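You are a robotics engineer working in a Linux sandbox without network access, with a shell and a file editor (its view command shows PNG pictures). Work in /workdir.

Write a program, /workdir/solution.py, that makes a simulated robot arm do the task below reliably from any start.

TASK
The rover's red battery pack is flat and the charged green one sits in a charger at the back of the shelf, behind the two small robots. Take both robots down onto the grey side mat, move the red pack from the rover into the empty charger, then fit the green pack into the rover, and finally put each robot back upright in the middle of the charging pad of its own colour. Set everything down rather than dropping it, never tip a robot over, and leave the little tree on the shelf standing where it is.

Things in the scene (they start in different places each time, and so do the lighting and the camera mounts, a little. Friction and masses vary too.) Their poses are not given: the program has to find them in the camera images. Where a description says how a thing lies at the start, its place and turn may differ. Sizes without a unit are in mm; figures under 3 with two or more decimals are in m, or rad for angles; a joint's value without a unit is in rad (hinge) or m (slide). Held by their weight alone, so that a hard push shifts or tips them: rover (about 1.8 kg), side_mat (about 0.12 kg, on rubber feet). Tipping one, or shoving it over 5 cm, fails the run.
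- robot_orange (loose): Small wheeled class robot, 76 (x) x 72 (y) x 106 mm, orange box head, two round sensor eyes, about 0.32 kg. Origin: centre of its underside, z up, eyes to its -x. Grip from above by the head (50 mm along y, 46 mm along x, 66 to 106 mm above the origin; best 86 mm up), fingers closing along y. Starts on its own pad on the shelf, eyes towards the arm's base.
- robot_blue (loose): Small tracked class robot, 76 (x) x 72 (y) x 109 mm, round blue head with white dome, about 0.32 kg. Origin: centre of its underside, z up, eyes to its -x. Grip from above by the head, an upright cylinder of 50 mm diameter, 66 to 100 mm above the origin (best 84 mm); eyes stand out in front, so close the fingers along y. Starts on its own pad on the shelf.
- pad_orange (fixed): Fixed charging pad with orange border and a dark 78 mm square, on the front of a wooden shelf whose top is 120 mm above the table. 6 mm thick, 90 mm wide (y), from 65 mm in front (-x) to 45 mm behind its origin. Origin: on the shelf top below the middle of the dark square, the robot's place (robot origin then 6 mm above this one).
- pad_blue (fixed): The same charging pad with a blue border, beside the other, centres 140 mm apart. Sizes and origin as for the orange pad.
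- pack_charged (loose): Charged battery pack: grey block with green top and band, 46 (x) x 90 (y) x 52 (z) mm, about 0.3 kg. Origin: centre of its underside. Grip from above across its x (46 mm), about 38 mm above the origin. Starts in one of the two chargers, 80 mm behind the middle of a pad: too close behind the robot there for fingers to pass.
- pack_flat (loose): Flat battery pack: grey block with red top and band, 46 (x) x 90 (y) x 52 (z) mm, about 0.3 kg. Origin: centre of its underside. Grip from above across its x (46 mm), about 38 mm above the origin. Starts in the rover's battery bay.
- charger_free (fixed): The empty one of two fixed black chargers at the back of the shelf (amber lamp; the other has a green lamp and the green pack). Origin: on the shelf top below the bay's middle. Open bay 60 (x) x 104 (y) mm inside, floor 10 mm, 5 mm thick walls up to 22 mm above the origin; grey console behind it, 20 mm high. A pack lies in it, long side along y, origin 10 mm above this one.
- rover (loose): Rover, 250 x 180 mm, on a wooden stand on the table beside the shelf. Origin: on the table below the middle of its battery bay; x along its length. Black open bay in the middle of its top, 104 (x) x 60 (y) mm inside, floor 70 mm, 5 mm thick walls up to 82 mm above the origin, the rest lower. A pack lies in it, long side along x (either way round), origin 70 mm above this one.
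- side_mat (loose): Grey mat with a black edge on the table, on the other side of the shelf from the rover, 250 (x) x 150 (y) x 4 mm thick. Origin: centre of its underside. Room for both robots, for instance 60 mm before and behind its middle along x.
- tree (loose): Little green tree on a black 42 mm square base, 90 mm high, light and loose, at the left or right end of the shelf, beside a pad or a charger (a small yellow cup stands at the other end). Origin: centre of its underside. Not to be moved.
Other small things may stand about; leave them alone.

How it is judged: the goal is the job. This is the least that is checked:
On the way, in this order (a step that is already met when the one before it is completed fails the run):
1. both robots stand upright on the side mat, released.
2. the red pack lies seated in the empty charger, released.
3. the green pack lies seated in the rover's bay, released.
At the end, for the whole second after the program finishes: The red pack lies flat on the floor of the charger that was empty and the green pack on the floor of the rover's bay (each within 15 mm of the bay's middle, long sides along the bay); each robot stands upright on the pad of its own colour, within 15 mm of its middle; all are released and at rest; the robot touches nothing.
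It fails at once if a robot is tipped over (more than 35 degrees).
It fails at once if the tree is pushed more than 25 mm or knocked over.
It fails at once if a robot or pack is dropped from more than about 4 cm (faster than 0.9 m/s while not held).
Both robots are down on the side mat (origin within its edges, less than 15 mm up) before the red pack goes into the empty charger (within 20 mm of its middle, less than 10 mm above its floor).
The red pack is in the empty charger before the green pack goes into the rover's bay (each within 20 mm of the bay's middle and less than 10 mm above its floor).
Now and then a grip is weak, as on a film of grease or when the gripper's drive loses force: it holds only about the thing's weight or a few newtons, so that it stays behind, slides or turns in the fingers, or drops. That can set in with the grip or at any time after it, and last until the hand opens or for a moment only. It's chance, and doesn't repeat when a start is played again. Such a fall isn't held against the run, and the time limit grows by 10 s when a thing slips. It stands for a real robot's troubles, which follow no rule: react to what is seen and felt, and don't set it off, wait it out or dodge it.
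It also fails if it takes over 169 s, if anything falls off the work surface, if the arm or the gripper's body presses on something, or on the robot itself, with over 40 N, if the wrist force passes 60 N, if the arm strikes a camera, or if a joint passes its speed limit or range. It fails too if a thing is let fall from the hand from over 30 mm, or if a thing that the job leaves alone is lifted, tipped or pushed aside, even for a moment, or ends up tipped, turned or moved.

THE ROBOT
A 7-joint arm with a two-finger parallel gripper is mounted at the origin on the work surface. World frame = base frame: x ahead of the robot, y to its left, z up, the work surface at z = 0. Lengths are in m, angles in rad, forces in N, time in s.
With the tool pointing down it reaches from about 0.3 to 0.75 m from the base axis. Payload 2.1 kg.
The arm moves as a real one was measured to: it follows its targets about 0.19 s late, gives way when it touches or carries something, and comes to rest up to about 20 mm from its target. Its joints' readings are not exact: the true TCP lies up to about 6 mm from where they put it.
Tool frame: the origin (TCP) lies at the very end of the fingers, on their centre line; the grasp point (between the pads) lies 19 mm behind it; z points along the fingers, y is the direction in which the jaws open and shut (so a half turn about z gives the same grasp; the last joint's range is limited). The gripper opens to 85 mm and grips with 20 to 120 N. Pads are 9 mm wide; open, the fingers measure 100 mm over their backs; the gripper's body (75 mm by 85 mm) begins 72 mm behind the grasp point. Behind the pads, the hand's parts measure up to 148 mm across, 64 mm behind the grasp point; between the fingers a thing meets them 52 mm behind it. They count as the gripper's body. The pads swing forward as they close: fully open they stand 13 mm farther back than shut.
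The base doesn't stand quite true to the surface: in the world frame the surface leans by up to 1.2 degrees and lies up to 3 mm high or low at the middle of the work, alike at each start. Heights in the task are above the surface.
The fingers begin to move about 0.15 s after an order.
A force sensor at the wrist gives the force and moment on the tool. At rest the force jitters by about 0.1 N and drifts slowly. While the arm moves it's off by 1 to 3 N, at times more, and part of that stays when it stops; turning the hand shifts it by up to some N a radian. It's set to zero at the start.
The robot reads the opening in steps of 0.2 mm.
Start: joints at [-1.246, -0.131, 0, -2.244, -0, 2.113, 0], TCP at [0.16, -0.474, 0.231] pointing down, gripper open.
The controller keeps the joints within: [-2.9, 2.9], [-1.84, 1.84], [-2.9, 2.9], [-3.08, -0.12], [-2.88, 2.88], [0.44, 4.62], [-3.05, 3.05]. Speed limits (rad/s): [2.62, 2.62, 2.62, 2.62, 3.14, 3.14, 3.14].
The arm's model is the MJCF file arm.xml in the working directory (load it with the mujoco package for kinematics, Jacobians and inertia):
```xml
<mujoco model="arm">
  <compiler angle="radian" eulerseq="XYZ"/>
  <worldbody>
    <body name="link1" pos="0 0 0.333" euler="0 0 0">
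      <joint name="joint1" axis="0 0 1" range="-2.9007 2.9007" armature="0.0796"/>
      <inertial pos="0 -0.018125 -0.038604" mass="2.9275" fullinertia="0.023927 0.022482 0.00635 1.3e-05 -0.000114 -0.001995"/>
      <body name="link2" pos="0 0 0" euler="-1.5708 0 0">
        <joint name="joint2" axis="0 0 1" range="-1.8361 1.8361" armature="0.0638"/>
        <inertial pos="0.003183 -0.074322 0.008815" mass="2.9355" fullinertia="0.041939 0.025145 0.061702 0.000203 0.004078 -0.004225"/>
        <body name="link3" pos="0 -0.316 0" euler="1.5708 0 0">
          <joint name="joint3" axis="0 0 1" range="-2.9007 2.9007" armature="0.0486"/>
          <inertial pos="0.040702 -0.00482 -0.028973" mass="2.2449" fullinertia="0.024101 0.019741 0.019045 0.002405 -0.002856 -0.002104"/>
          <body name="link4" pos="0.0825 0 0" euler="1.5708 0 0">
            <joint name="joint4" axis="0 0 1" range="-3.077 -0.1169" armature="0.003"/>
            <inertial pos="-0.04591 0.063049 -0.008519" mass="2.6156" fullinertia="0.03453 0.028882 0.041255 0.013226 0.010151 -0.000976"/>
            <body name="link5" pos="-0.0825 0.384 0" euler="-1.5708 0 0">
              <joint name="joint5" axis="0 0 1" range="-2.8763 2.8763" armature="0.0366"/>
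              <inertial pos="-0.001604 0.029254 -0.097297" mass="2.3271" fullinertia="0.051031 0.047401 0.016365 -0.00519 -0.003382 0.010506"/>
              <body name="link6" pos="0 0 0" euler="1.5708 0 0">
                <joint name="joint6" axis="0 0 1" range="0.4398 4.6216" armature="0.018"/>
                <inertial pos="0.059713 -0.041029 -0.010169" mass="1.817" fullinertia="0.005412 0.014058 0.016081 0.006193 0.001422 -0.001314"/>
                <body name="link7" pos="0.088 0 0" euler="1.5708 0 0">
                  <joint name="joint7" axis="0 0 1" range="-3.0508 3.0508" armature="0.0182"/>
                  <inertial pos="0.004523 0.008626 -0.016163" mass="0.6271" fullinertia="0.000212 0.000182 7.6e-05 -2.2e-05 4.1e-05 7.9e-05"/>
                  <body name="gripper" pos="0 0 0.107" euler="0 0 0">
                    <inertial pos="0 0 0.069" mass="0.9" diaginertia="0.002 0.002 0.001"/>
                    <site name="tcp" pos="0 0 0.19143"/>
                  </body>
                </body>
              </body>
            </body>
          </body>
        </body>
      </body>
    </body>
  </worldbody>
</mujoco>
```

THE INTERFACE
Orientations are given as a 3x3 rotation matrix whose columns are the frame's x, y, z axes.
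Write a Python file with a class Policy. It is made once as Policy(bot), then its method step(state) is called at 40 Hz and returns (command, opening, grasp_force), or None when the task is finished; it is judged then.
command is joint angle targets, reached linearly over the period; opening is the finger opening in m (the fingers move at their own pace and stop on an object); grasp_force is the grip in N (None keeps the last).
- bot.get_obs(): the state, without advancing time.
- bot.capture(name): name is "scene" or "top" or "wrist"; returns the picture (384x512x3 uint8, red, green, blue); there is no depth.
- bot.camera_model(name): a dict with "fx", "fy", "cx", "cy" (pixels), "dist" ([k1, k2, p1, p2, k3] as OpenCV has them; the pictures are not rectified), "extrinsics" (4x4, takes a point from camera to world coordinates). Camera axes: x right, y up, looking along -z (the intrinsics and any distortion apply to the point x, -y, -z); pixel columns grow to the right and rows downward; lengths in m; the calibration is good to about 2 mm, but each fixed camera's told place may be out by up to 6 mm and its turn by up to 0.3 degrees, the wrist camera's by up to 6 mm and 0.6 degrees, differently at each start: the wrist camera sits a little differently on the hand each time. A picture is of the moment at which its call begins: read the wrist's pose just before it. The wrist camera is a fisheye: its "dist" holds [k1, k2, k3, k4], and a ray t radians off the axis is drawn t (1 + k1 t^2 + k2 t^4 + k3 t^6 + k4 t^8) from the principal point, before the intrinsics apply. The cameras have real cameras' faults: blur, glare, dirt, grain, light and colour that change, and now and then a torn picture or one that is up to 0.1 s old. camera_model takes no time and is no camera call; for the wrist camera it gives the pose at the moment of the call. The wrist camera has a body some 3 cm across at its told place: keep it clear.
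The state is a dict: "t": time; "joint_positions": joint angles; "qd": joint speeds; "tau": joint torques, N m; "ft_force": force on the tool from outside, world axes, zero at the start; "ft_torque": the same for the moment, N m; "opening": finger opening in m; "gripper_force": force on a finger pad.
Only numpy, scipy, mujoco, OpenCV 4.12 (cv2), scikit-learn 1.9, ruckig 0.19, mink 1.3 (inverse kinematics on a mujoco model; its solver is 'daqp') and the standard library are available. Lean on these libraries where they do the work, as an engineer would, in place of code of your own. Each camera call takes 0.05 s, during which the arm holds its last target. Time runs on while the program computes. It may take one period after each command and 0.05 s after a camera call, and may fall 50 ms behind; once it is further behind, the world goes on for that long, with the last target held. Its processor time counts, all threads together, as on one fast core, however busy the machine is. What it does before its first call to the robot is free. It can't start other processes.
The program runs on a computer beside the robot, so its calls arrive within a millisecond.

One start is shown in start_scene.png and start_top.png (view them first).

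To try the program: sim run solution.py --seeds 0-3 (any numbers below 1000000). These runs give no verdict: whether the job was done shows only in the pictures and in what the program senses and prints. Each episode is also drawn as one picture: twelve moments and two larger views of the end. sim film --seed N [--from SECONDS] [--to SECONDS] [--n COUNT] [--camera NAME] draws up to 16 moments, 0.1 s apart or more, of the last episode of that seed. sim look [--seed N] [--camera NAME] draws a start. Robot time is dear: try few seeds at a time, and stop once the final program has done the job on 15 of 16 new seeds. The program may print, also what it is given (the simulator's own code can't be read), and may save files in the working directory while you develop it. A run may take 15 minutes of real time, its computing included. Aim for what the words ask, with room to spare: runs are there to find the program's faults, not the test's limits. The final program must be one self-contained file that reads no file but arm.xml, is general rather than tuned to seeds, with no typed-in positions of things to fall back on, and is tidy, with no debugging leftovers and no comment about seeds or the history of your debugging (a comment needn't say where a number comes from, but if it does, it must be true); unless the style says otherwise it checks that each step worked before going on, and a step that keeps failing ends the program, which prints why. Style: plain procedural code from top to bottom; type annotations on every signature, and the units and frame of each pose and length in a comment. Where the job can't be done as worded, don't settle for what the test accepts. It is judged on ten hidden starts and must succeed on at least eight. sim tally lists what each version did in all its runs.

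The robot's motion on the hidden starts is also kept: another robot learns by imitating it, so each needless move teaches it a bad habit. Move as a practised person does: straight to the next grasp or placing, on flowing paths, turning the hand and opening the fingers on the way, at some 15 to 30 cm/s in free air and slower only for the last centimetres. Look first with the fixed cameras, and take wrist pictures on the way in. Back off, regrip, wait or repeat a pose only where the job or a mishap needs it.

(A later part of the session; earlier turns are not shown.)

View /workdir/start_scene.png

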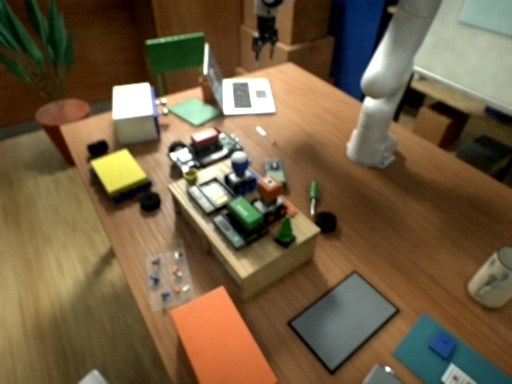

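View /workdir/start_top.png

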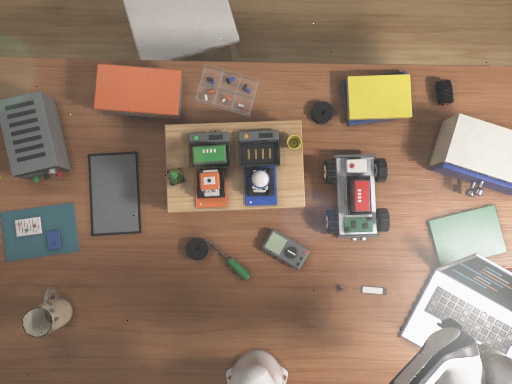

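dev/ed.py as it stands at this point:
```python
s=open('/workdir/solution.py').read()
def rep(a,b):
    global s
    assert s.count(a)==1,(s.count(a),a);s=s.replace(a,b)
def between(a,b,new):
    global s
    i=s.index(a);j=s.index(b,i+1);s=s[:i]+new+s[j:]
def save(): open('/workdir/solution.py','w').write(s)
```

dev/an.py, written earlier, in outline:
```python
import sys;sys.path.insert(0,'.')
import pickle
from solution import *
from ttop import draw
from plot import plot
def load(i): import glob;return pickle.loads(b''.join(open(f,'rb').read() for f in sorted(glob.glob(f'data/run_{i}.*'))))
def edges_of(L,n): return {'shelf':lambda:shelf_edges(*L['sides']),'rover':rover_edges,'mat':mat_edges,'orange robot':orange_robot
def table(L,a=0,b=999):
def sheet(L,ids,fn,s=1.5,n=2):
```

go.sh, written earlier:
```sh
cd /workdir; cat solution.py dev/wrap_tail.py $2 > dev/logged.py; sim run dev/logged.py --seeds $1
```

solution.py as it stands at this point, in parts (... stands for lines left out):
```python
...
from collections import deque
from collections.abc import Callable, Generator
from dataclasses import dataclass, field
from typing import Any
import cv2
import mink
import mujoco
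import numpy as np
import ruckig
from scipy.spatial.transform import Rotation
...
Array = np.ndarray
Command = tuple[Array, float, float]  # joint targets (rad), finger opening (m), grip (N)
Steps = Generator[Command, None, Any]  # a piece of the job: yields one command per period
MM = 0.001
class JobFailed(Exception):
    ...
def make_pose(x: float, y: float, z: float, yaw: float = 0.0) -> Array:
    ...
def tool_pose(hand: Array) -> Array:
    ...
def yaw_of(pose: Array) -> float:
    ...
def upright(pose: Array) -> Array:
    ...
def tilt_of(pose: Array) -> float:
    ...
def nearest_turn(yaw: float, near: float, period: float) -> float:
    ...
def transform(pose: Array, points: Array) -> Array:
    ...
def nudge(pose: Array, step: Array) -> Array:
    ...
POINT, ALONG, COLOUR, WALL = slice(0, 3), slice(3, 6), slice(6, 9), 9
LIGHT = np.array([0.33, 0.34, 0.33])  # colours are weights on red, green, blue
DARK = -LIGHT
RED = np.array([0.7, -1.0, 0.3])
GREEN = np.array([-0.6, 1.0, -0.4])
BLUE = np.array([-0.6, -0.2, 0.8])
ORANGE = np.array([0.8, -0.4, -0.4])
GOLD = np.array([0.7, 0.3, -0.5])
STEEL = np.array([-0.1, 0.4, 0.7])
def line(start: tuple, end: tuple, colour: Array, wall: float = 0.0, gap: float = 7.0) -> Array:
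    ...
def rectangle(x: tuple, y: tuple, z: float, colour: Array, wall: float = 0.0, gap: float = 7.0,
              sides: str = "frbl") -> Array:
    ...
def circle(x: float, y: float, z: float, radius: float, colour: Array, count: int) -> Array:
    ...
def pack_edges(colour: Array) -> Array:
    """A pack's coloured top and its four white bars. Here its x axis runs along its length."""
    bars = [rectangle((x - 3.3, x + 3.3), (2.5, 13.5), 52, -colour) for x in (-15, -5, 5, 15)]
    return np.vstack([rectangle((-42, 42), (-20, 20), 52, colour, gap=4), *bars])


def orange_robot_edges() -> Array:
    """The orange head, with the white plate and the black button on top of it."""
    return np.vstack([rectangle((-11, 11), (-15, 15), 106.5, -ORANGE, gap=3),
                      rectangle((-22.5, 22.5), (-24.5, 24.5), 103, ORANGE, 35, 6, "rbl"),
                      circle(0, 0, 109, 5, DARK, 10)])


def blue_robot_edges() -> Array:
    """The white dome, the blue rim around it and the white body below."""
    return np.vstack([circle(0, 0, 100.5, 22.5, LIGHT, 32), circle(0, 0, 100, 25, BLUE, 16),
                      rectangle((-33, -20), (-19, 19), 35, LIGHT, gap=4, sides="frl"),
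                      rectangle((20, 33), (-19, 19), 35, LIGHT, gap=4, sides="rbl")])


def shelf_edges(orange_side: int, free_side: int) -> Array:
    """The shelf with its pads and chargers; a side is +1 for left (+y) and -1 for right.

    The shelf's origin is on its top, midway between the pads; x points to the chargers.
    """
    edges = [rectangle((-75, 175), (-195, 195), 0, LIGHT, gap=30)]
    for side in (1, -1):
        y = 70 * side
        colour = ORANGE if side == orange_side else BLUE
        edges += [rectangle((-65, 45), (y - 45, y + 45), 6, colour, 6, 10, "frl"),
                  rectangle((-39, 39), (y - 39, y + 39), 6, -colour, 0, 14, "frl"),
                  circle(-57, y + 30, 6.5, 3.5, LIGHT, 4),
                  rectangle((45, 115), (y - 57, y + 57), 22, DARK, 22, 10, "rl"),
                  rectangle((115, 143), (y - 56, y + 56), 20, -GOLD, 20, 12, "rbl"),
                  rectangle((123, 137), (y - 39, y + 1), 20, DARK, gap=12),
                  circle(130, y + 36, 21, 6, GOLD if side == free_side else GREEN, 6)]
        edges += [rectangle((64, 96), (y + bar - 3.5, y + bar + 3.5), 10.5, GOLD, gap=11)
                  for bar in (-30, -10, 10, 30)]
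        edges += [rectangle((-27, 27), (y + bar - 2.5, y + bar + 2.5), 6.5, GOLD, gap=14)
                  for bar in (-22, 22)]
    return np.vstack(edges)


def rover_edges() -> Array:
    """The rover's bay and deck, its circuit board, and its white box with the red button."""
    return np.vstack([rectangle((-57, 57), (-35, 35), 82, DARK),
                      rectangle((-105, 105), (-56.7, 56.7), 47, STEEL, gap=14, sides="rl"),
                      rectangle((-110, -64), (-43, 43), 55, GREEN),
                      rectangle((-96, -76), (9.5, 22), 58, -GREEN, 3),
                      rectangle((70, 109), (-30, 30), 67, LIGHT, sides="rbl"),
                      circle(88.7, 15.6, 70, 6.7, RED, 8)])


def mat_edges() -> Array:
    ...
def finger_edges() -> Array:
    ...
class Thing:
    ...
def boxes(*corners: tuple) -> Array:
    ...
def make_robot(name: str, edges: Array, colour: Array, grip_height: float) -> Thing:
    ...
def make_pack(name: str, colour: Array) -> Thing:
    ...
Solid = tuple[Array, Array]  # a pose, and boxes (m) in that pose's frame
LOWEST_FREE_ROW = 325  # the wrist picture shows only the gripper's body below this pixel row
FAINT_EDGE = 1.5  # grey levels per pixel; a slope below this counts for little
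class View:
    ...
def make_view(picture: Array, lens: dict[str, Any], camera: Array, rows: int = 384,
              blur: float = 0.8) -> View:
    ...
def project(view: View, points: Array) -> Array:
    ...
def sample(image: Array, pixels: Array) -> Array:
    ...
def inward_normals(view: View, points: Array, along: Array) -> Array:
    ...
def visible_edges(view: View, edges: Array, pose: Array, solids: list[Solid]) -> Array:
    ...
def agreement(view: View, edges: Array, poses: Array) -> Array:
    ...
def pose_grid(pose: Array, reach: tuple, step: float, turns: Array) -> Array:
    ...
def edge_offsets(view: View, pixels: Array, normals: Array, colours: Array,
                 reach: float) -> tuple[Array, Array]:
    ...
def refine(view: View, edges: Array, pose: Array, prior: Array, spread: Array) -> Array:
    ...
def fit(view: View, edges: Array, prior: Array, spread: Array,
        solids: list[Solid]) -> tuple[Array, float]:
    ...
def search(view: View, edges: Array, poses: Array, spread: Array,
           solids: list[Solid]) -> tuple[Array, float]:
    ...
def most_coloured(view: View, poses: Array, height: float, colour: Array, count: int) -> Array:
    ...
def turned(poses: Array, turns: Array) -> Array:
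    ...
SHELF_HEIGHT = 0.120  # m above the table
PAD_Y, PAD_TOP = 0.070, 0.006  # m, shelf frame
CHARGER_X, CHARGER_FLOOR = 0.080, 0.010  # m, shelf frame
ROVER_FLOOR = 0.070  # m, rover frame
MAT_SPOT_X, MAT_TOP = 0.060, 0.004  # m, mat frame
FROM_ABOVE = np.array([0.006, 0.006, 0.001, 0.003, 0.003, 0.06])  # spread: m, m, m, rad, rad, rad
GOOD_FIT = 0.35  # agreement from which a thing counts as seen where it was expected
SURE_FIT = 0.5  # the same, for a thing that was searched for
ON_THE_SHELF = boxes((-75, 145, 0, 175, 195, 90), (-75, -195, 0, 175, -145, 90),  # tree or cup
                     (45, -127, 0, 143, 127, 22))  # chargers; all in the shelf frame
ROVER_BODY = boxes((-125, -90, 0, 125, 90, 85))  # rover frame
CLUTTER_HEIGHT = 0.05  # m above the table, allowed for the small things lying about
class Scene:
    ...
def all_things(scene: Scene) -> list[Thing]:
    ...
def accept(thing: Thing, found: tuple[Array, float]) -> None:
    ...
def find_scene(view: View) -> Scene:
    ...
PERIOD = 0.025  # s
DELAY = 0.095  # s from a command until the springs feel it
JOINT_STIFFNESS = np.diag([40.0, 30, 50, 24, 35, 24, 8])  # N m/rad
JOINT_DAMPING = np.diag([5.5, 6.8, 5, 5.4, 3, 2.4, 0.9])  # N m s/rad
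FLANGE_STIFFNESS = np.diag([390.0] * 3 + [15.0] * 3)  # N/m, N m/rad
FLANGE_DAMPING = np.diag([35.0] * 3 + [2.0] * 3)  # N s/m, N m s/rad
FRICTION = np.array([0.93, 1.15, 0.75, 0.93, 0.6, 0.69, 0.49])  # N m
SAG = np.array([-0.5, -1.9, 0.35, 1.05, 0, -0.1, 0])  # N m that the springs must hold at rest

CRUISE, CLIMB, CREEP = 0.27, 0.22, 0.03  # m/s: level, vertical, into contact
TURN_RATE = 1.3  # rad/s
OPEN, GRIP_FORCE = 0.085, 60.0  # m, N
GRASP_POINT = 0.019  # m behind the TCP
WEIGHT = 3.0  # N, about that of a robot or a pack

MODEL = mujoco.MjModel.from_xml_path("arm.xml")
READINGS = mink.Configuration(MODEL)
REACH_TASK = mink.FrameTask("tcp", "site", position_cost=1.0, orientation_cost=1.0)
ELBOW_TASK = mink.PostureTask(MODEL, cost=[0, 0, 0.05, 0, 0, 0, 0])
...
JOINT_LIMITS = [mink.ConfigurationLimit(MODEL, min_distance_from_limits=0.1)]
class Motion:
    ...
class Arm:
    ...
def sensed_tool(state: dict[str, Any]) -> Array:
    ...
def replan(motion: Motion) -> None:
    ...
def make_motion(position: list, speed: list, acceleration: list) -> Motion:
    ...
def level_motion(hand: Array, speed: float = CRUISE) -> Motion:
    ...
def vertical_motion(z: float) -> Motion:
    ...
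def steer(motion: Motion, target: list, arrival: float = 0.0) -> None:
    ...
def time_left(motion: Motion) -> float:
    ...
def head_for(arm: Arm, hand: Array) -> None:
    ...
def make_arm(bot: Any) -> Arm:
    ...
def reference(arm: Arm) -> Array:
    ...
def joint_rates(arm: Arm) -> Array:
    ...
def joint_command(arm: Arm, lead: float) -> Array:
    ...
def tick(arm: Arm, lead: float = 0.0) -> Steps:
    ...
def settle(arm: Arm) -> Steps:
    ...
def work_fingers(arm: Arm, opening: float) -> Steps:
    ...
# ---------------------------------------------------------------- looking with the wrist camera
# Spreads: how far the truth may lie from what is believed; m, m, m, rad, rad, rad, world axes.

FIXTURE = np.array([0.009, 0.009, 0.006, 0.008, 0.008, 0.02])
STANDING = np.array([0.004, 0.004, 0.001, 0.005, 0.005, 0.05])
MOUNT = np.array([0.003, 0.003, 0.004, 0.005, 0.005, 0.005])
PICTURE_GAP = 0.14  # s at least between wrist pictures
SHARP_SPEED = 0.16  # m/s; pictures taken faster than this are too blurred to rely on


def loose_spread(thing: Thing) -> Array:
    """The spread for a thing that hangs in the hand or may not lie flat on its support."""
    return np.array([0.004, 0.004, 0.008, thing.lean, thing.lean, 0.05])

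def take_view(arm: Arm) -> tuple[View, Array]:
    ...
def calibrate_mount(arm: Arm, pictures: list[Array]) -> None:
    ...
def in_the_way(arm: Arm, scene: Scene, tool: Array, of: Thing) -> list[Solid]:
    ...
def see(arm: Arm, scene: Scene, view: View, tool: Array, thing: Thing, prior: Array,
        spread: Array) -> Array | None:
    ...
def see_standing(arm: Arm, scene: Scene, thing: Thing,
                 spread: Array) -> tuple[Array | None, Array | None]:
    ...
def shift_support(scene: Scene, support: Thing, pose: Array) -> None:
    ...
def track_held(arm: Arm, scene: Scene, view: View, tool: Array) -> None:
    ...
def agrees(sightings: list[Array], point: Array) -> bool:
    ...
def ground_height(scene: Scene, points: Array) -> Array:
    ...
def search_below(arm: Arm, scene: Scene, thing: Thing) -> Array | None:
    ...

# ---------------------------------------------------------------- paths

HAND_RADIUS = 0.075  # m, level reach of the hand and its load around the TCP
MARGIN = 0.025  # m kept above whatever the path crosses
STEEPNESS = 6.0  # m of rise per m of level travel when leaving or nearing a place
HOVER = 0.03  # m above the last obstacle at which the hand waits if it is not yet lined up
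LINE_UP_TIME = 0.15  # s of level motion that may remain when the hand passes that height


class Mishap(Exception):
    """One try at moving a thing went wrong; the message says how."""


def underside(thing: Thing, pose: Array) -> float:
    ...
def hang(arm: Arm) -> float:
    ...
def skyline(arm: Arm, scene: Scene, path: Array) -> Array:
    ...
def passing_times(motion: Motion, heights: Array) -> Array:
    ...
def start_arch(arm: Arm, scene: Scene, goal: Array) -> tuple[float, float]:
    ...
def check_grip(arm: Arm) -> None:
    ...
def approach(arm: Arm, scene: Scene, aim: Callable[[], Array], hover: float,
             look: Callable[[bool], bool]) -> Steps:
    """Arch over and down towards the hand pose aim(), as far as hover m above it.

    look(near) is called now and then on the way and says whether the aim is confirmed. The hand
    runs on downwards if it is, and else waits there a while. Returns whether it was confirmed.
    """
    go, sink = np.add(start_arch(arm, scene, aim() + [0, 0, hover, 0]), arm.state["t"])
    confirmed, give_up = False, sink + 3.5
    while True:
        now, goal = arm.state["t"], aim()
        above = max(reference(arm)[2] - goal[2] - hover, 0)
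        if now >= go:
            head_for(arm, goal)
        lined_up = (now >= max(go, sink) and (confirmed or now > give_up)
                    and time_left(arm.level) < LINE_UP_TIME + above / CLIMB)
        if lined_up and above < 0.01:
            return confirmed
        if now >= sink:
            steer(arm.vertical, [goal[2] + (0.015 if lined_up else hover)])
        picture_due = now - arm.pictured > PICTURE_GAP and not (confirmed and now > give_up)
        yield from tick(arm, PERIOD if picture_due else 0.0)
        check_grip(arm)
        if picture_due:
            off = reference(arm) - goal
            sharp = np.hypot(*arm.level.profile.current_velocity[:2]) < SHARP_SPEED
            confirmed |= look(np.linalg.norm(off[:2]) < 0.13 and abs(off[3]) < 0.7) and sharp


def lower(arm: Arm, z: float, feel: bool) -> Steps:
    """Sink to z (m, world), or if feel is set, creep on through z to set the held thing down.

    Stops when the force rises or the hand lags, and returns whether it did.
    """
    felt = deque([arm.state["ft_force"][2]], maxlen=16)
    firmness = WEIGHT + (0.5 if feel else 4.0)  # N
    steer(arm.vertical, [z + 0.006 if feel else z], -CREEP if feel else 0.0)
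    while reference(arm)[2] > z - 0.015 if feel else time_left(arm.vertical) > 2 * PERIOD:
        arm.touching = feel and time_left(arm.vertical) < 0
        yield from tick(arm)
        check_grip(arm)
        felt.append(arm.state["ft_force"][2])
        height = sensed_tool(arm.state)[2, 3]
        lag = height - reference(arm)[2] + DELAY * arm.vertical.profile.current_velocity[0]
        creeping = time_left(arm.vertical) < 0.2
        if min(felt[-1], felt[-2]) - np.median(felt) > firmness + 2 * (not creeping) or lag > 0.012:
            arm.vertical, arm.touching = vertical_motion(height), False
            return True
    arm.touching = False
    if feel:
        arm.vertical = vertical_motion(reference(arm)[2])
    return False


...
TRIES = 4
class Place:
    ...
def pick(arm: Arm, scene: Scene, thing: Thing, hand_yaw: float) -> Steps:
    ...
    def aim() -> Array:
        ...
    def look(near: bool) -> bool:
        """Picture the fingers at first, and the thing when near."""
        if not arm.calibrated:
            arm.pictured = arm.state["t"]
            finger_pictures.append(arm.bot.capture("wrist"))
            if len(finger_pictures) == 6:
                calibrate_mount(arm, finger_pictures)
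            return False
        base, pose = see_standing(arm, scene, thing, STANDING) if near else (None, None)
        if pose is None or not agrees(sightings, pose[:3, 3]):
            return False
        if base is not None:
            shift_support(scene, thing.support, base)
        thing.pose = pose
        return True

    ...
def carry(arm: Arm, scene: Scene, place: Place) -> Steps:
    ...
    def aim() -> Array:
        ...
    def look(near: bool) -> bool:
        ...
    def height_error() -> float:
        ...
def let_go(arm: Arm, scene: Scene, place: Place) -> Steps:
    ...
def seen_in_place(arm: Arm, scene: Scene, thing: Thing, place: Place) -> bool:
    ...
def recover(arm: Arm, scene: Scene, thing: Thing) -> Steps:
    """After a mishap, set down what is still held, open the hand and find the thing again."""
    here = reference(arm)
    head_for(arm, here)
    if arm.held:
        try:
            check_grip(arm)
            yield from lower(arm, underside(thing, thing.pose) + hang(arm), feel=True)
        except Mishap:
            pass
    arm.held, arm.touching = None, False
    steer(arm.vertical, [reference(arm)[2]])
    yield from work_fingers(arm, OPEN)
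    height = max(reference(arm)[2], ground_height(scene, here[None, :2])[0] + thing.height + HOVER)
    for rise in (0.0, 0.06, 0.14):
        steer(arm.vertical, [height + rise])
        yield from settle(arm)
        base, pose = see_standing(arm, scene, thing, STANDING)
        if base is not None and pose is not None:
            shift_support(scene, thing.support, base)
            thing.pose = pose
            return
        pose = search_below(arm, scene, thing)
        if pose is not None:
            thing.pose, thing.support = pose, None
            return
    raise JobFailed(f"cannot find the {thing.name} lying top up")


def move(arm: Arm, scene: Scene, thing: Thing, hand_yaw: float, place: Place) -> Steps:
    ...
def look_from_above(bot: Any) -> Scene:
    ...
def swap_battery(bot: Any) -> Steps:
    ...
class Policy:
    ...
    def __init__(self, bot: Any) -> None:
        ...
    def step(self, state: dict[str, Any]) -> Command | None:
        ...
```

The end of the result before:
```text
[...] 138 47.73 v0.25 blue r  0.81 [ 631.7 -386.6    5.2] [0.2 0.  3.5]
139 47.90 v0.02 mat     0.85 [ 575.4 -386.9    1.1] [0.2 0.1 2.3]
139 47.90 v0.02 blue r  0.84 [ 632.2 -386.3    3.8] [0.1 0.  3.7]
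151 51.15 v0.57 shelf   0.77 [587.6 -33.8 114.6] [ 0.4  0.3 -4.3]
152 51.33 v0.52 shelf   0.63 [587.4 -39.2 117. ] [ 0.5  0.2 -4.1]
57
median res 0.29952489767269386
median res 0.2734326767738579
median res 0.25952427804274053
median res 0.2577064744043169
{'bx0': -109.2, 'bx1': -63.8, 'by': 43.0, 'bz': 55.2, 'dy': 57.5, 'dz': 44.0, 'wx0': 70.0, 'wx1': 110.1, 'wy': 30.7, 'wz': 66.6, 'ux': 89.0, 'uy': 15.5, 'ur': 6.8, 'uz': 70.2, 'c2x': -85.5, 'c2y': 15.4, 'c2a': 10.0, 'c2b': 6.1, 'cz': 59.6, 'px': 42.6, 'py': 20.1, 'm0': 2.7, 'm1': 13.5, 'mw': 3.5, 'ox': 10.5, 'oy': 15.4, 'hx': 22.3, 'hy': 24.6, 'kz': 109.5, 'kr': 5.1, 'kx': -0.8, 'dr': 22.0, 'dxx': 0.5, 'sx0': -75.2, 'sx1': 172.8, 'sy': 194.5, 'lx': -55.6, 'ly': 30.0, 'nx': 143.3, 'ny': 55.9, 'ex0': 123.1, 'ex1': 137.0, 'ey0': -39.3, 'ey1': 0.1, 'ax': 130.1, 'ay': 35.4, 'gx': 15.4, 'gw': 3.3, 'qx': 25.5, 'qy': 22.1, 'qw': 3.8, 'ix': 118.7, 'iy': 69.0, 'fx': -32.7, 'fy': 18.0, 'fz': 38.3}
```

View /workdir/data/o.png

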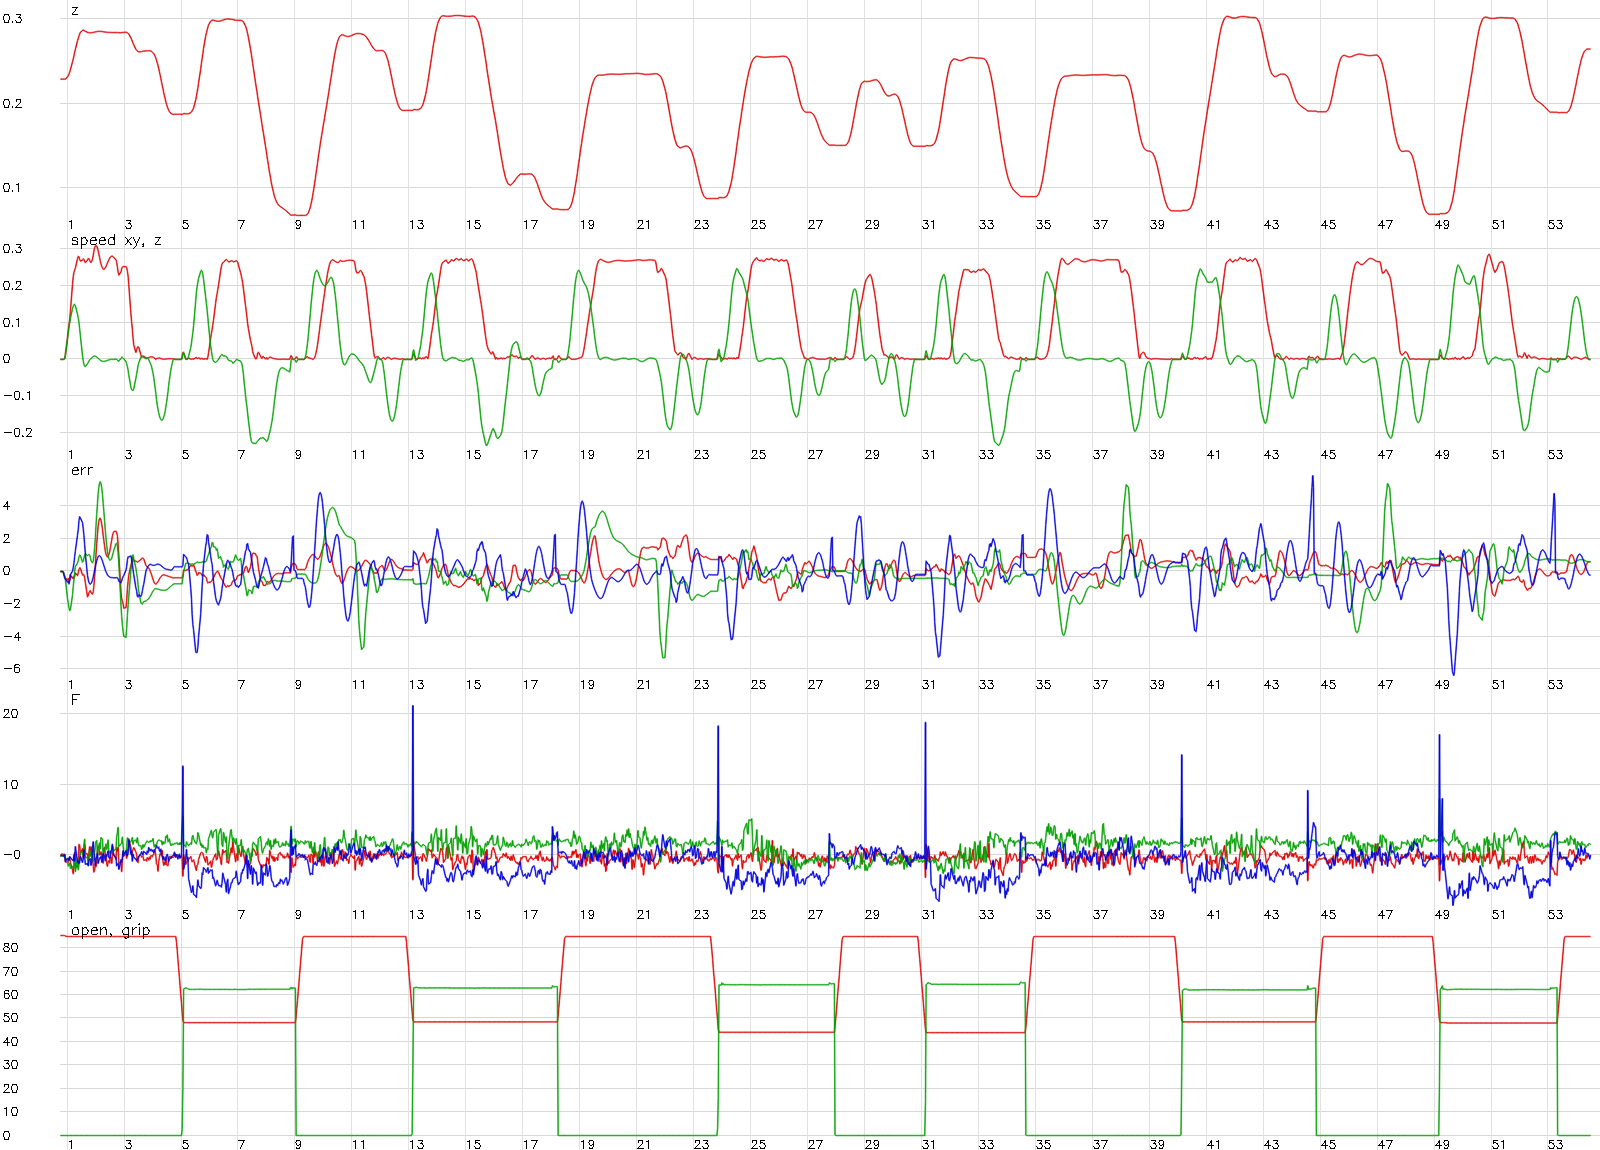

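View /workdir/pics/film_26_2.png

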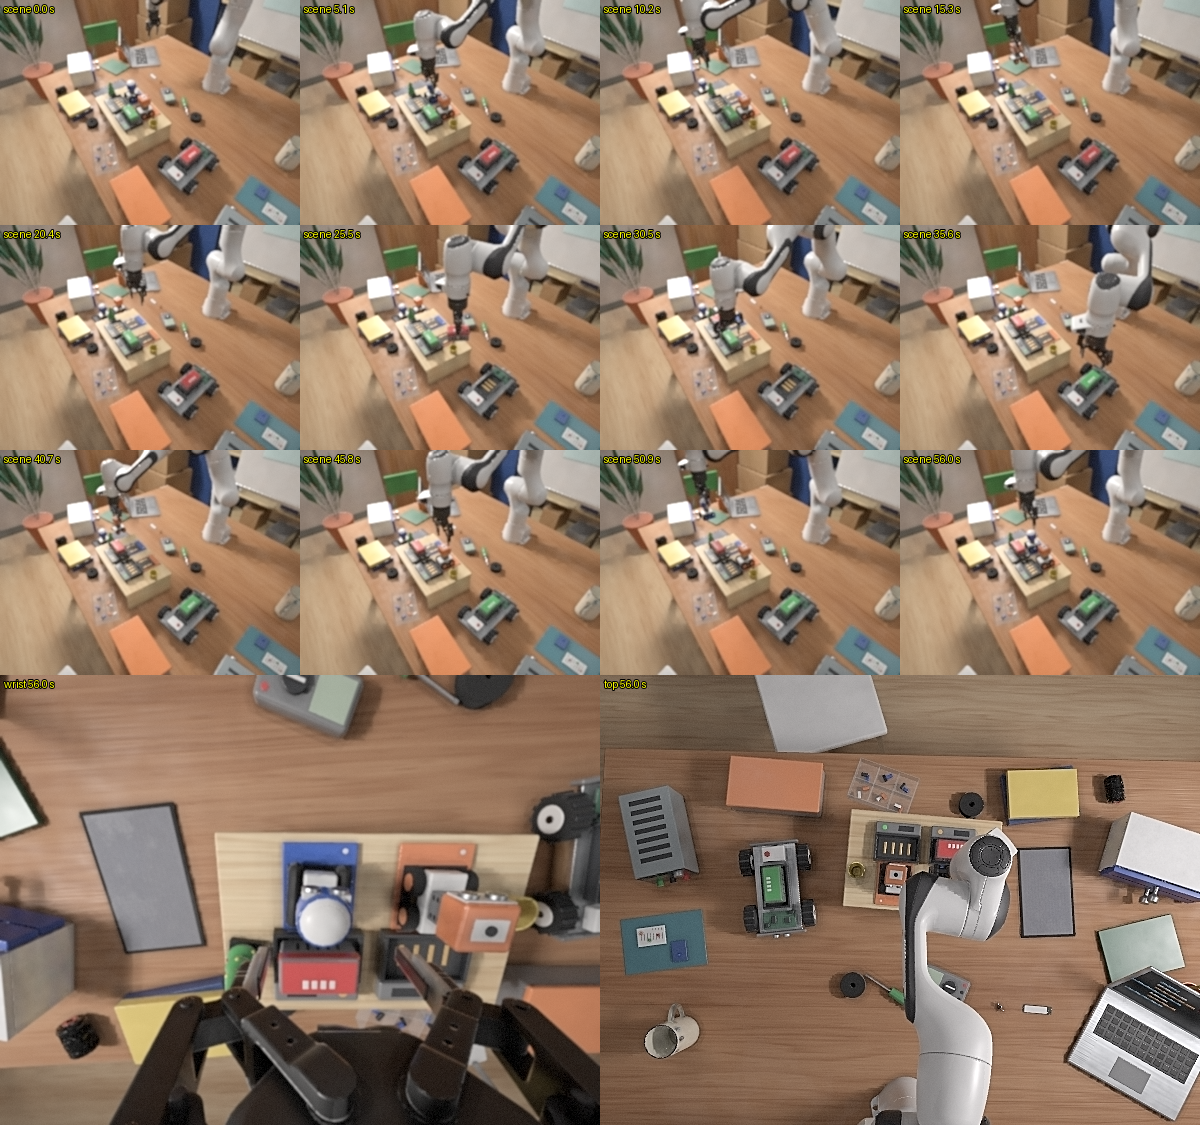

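```bash
cd /workdir; cat > dev/e4.py <<'E'
from ed import *
rep('(x - 3.3, x + 3.3), (2.5, 13.5)','(x - 3.5, x + 3.5), (2.6, 13.5)')
rep('(-42, 42), (-20, 20)','(-42.5, 42.5), (-20.2, 20.2)')
rep('(-11, 11), (-15, 15)','(-10.7, 10.7), (-15.3, 15.3)')
rep('circle(0, 0, 109, 5, DARK, 10)','circle(0, 0, 108.5, 5.1, DARK, 10)')
rep('circle(0, 0, 100.5, 22.5, LIGHT, 32), circle(0, 0, 100, 25, BLUE, 16)','circle(0, 0, 101, 22, LIGHT, 32), circle(0, 0, 100, 24.6, BLUE, 16)')
rep('(-33, -20), (-19, 19), 35','(-33, -20), (-18, 18), 38')
rep('(20, 33), (-19, 19), 35','(20, 33), (-18, 18), 38')
rep('(-75, 175), (-195, 195), 0','(-75, 173), (-195, 195), 0')
rep('circle(-57, y + 30','circle(-56, y + 30')
rep('(y - 39, y + 1)','(y - 39.5, y)')
rep('circle(130, y + 36','circle(130, y + 35.4')
rep('(64, 96), (y + bar - 3.5, y + bar + 3.5)','(64.5, 95.5), (y + bar - 3.3, y + bar + 3.3)')
rep('(-27, 27), (y + bar - 2.5, y + bar + 2.5)','(-26, 26), (y + bar - 3.5, y + bar + 3.5)')
rep('(-56.7, 56.7), 47','(-57.5, 57.5), 44')
rep('(-110, -64), (-43, 43)','(-109.4, -63.8), (-43, 43)')
rep('(-96, -76), (9.5, 22), 58, -GREEN, 3','(-95.5, -75.5), (9.3, 21.5), 59.5, -GREEN, 4.5')
rep('(70, 109), (-30, 30)','(70, 110), (-30.5, 30.5)')
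rep('circle(88.7, 15.6, 70, 6.7','circle(89, 15.5, 70, 6.8')
rep('SHARP_SPEED = 0.16','SHARP_SPEED = 0.23')
rep('LINE_UP_TIME = 0.15  # s of level motion that may remain when the hand passes that height','SLACK = 0.008  # m of level travel that may remain when the hand sinks past that height')
between('    confirmed, give_up = False','def lower','''    confirmed, lined_up, give_up = False, False, sink + 3.5
    while True:
        now, goal = arm.state["t"], aim()
        off = reference(arm) - goal
        above = max(off[2] - hover, 0)
        apart = np.hypot(off[0], off[1]) + 0.1 * abs(off[3])  # m, counting the turn still to make
        lined_up |= now >= sink and (confirmed or now > give_up) and apart < SLACK + 0.3 * above
        if now >= go:
            head_for(arm, goal)
        if now >= sink:
            steer(arm.vertical, [goal[2] + (0.015 if lined_up else hover)])
        if lined_up and above < 0.01:
            return confirmed
        near = apart < 0.15
        picture_due = now - arm.pictured > PICTURE_GAP and (near or arm.held or not arm.calibrated)
        yield from tick(arm, PERIOD if picture_due else 0.0)
        check_grip(arm)
        if picture_due:
            sharp = np.hypot(*arm.level.profile.current_velocity[:2]) < SHARP_SPEED
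            confirmed |= look(near) and sharp


''')
rep('time_left(arm.vertical) > 2 * PERIOD','time_left(arm.vertical) > FINGER_DELAY')
rep('GRASP_POINT = ','FINGER_DELAY = 0.15  # s from an order until the fingers move\nGRASP_POINT = ')
rep('''        base, pose = see_standing(arm, scene, thing, STANDING) if near else (None, None)
''','''        base, pose = see_standing(arm, scene, thing, STANDING)
''')
save()
E
python dev/e4.py; rm data/run_*; time bash dev/go.sh 6-13 | grep -v drawn
```

```text
seed 6: ran (50.28 s, 0.72 s of it while the program computed)
  peaks (forces smoothed over 0.04 s; joint_speed as a share of its limit): {'wrist_N': 8.94, 'joint_speed': 0.61}
  printed:
    log 55839
       contact True [ 0.9 -0.2  1.2]
       placed [ 1.9 -2.1  1.1] [-1.   0.2]
    8.7 s: the orange robot is on the mat.
       contact True [0.5 0.6 0.5]
       placed [1.1 0.3 1.7] [1.2 0.2]
    16.4 s: the blue robot is on the mat.
       contact True [0.5 0.4 0.1]
       placed [-1.  -0.8  0.5] [180.    1.7]
    24.8 s: the red pack is in the empty charger.
       contact True [ 0.6 -0.2  1. ]
       placed [ 0.5 -0.   0.3] [-0.2  0.7]
    30.9 s: the green pack is in the rover.
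       contact True [ 0.8 -0.9 -0. ]
       placed [ 5.5 -1.5  0.2] [1.7 0.6]
    39.8 s: the blue robot is on its pad.
       contact True [ 0.4 -0.7 -2.1]
       placed [ 2.  -2.2 -0.6] [-0.5  0.1]
    47.8 s: the orange robot is on its pad.
seed 7: ran (50.48 s, 0.6 s of it while the program computed)
  peaks (forces smoothed over 0.04 s; joint_speed as a share of its limit): {'wrist_N': 6.81, 'joint_speed': 0.6}
  printed:
    log 97770
       contact True [ 0.3 -1.1  0.7]
       placed [ 1.3 -1.3  0.2] [-0.1  0.1]
    8.4 s: the orange robot is on the mat.
       contact True [ 0.4 -1.1  1.2]
       placed [ 1.9 -0.1  0.7] [3.  0.4]
    15.9 s: the blue robot is on the mat.
       contact True [ 0.1 -0.8 -3. ]
       placed [-1.4 -1.1 -1.7] [0.3 0.9]
    24.7 s: the red pack is in the empty charger.
       contact True [0.7 0.1 1.2]
       placed [ 3.3 -0.  -0.1] [179.9   1.5]
    30.8 s: the green pack is in the rover.
       contact True [ 0.6  0.6 -1.7]
       placed [ 1.1  0.6 -2.2] [2.4 0.4]
    39.9 s: the blue robot is on its pad.
       contact True [ 1.2  0.2 -1.6]
       placed [ 2.7 -0.  -1.3] [0.8 0.2]
    48.0 s: the orange robot is on its pad.
seed 8: ran (50.77 s, 0.59 s of it while the program computed)
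  peaks (forces smoothed over 0.04 s; joint_speed as a share of its limit): {'wrist_N': 7.56, 'joint_speed': 0.61}
  printed:
    log 30902
       contact True [0.5 0.2 1.2]
       placed [-1.2  0.3  1.6] [1.6 0.1]
    8.7 s: the blue robot is on the mat.
       contact True [ 0.9 -0.2 -0.3]
       placed [ 1.6 -1.4  0.6] [-0.5  0.1]
    16.2 s: the orange robot is on the mat.
       contact True [0.3 0.1 1.1]
       placed [-2.  -0.2  0.6] [179.6   2. ]
    24.8 s: the red pack is in the empty charger.
       contact True [ 0.5 -0.5 -1.5]
       placed [-0.1 -1.  -0.3] [-0.2  1. ]
    31.0 s: the green pack is in the rover.
       contact True [ 0.5 -0.7 -1.8]
       placed [ 2.4 -1.6 -0.7] [-0.1  0.8]
    40.1 s: the orange robot is on its pad.
       contact True [ 0.1  0.6 -2.8]
       placed [ 1.8 -0.6 -1.9] [0.3 0.4]
    48.3 s: the blue robot is on its pad.
seed 9: ran (58.25 s, 0.62 s of it while the program computed)
  peaks (forces smoothed over 0.04 s; joint_speed as a share of its limit): {'wrist_N': 7.2, 'joint_speed': 0.62}
  printed:
    log 25520
    5.3 s: trouble with the orange robot: it slides in the fingers.
       placed [-51.7 -62.4  -0.7] [0.2 0.9]
       contact True [ 0.2 -0.9  0. ]
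       placed [-1.  -1.8 -0.5] [-1.   0.3]
    12.2 s: the orange robot is on the mat.
       contact True [ 0.5 -0.4 -3.1]
       placed [-1.4 -0.2 -0.6] [3.  0.2]
    19.9 s: the blue robot is on the mat.
       contact True [-0.  -0.8 -2.3]
       placed [-1.9 -0.6 -1.7] [-0.  1.]
    28.8 s: the red pack is in the empty charger.
       contact True [0.7 0.2 1.6]
       placed [ 1.7 -1.   0.9] [179.4   0.3]
    34.8 s: the green pack is in the rover.
       contact True [ 0.4  0.3 -3.2]
       placed [-0.4 -0.1 -2.8] [2.4 0.3]
    43.9 s: the blue robot is on its pad.
    48.1 s: trouble with the orange robot: it slides in the fingers.
       placed [59.5 67.4 -3.2] [-1.7  0.2]
       contact True [ 0.9  0.6 -1.3]
       placed [ 0.9 -1.1 -2.2] [0.1 0.1]
    55.8 s: the orange robot is on its pad.
seed 10: ran (51.03 s, 0.63 s of it while the program computed)
  peaks (forces smoothed over 0.04 s; joint_speed as a share of its limit): {'wrist_N': 7.02, 'joint_speed': 0.35}
  printed:
    log 00956
       contact True [ 0.2 -0.8  1. ]
       placed [ 1.4 -1.6 -1.1] [-0.5  0.2]
    8.5 s: the orange robot is on the mat.
       contact True [ 0.4 -0.9  1.9]
       placed [2.3 0.2 0.6] [3.4 0.4]
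    16.0 s: the blue robot is on the mat.
       contact True [ 0.1 -0.1 -0.1]
       placed [-2.4  0.2  0.3] [179.8   1.9]
    24.6 s: the red pack is in the empty charger.
       contact True [ 1.3 -0.1  0.1]
       placed [ 1.9 -0.8  0.6] [-0.2  0.5]
    30.8 s: the green pack is in the rover.
       contact True [ 0.3 -0.6 -3. ]
       placed [-0.5  0.3 -2.3] [3.4 0.3]
    40.3 s: the blue robot is on its pad.
       contact True [ 0.8 -0.3 -2.2]
       placed [ 1.1 -1.2 -1.8] [0.9 0.5]
    48.5 s: the orange robot is on its pad.
seed 11: ran (54.72 s, 0.74 s of it while the program computed)
  peaks (forces smoothed over 0.04 s; joint_speed as a share of its limit): {'wrist_N': 6.95, 'joint_speed': 0.6}
  printed:
    log 18371
       contact True [ 0.7 -0.1 -0.8]
       placed [ 0.5 -1.6 -0.2] [-0.6  0.2]
    8.9 s: the orange robot is on the mat.
       contact True [ 0.3 -0.9 -0.2]
       placed [ 1.3 -0.5 -0.9] [2.  0.3]
    16.5 s: the blue robot is on the mat.
       contact True [-0.1 -0.5 -2.6]
       placed [-1.8 -1.1 -1.5] [0.1 0.5]
    25.2 s: the red pack is in the empty charger.
       contact True [ 0.9 -0.2  2.1]
       placed [ 3.3 -1.1  0.5] [179.8   0.7]
    31.2 s: the green pack is in the rover.
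    36.5 s: trouble with the blue robot: it slipped out of the fingers.
       placed [-59.4 -71.4  -1.8] [2.  0.1]
       contact True [ 0.3  0.7 -4.1]
       placed [-0.7  0.3 -2.2] [1.9 0.4]
    44.2 s: the blue robot is on its pad.
       contact True [ 1.  -0.5 -1.4]
       placed [ 1.7 -0.7 -1.4] [0.5 0.1]
    52.3 s: the orange robot is on its pad.
seed 12: ran (51.48 s, 0.68 s of it while the program computed)
  peaks (forces smoothed over 0.04 s; joint_speed as a share of its limit): {'wrist_N': 8.98, 'joint_speed': 0.37}
  printed:
    log 88174
       contact True [0.6 0.2 1.9]
       placed [ 2.  -0.   0.7] [0.9 0.3]
    9.2 s: the blue robot is on the mat.
       contact True [0.6 0.4 0.5]
       placed [ 2.3 -1.  -0.6] [-0.7  0.1]
    16.8 s: the orange robot is on the mat.
       contact True [ 0.6  0.2 -1.8]
       placed [ 0.3 -1.5 -1.2] [0.1 1.1]
    25.8 s: the red pack is in the empty charger.
       contact True [ 0.9 -0.1 -0.3]
       placed [ 1.2 -1.   0.9] [-179.7    0.7]
    31.8 s: the green pack is in the rover.
       contact True [ 0.4 -0.  -5.5]
       placed [ 2.2 -1.1 -1.3] [0.6 0.5]
    41.3 s: the orange robot is on its pad.
       contact True [ 0.7 -0.9 -1.6]
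       placed [ 3.8 -1.6 -2. ] [1.8 0.3]
    49.0 s: the blue robot is on its pad.
seed 13: ran (54.18 s, 0.78 s of it while the program computed)
  peaks (forces smoothed over 0.04 s; joint_speed as a share of its limit): {'wrist_N': 6.47, 'joint_speed': 0.34}
  printed:
    log 43509
       contact True [ 0.4 -0.8 -0.9]
       placed [-1.5 -1.4 -0.4] [0.9 0.4]
    8.7 s: the blue robot is on the mat.
       contact True [-0.  -1.2  1.4]
       placed [ 0.5 -0.6 -0.3] [-0.8  0. ]
    16.3 s: the orange robot is on the mat.
       contact True [ 0.3 -0.5 -0.7]
       placed [-1.5 -0.7  0.2] [-179.9    1.6]
    25.1 s: the red pack is in the empty charger.
    28.1 s: trouble with the green pack: it slipped out of the fingers.
       placed [ 80.3  64.  -60.8] [-90.5   0.2]
       contact True [1.  0.1 0.8]
       placed [ 1.5 -0.6  0.8] [-0.4  0.8]
    34.5 s: the green pack is in the rover.
       contact True [ 1.3  0.3 -3. ]
       placed [ 0.9 -0.5 -2.5] [0.7 0.3]
    43.7 s: the orange robot is on its pad.
       contact True [ 0.   0.6 -1.5]
       placed [-0.5  0.1 -1.8] [2.  0.4]
    51.7 s: the blue robot is on its pad.
8 run

real	6m53.555s
user	0m0.047s
sys	0m0.018s
```

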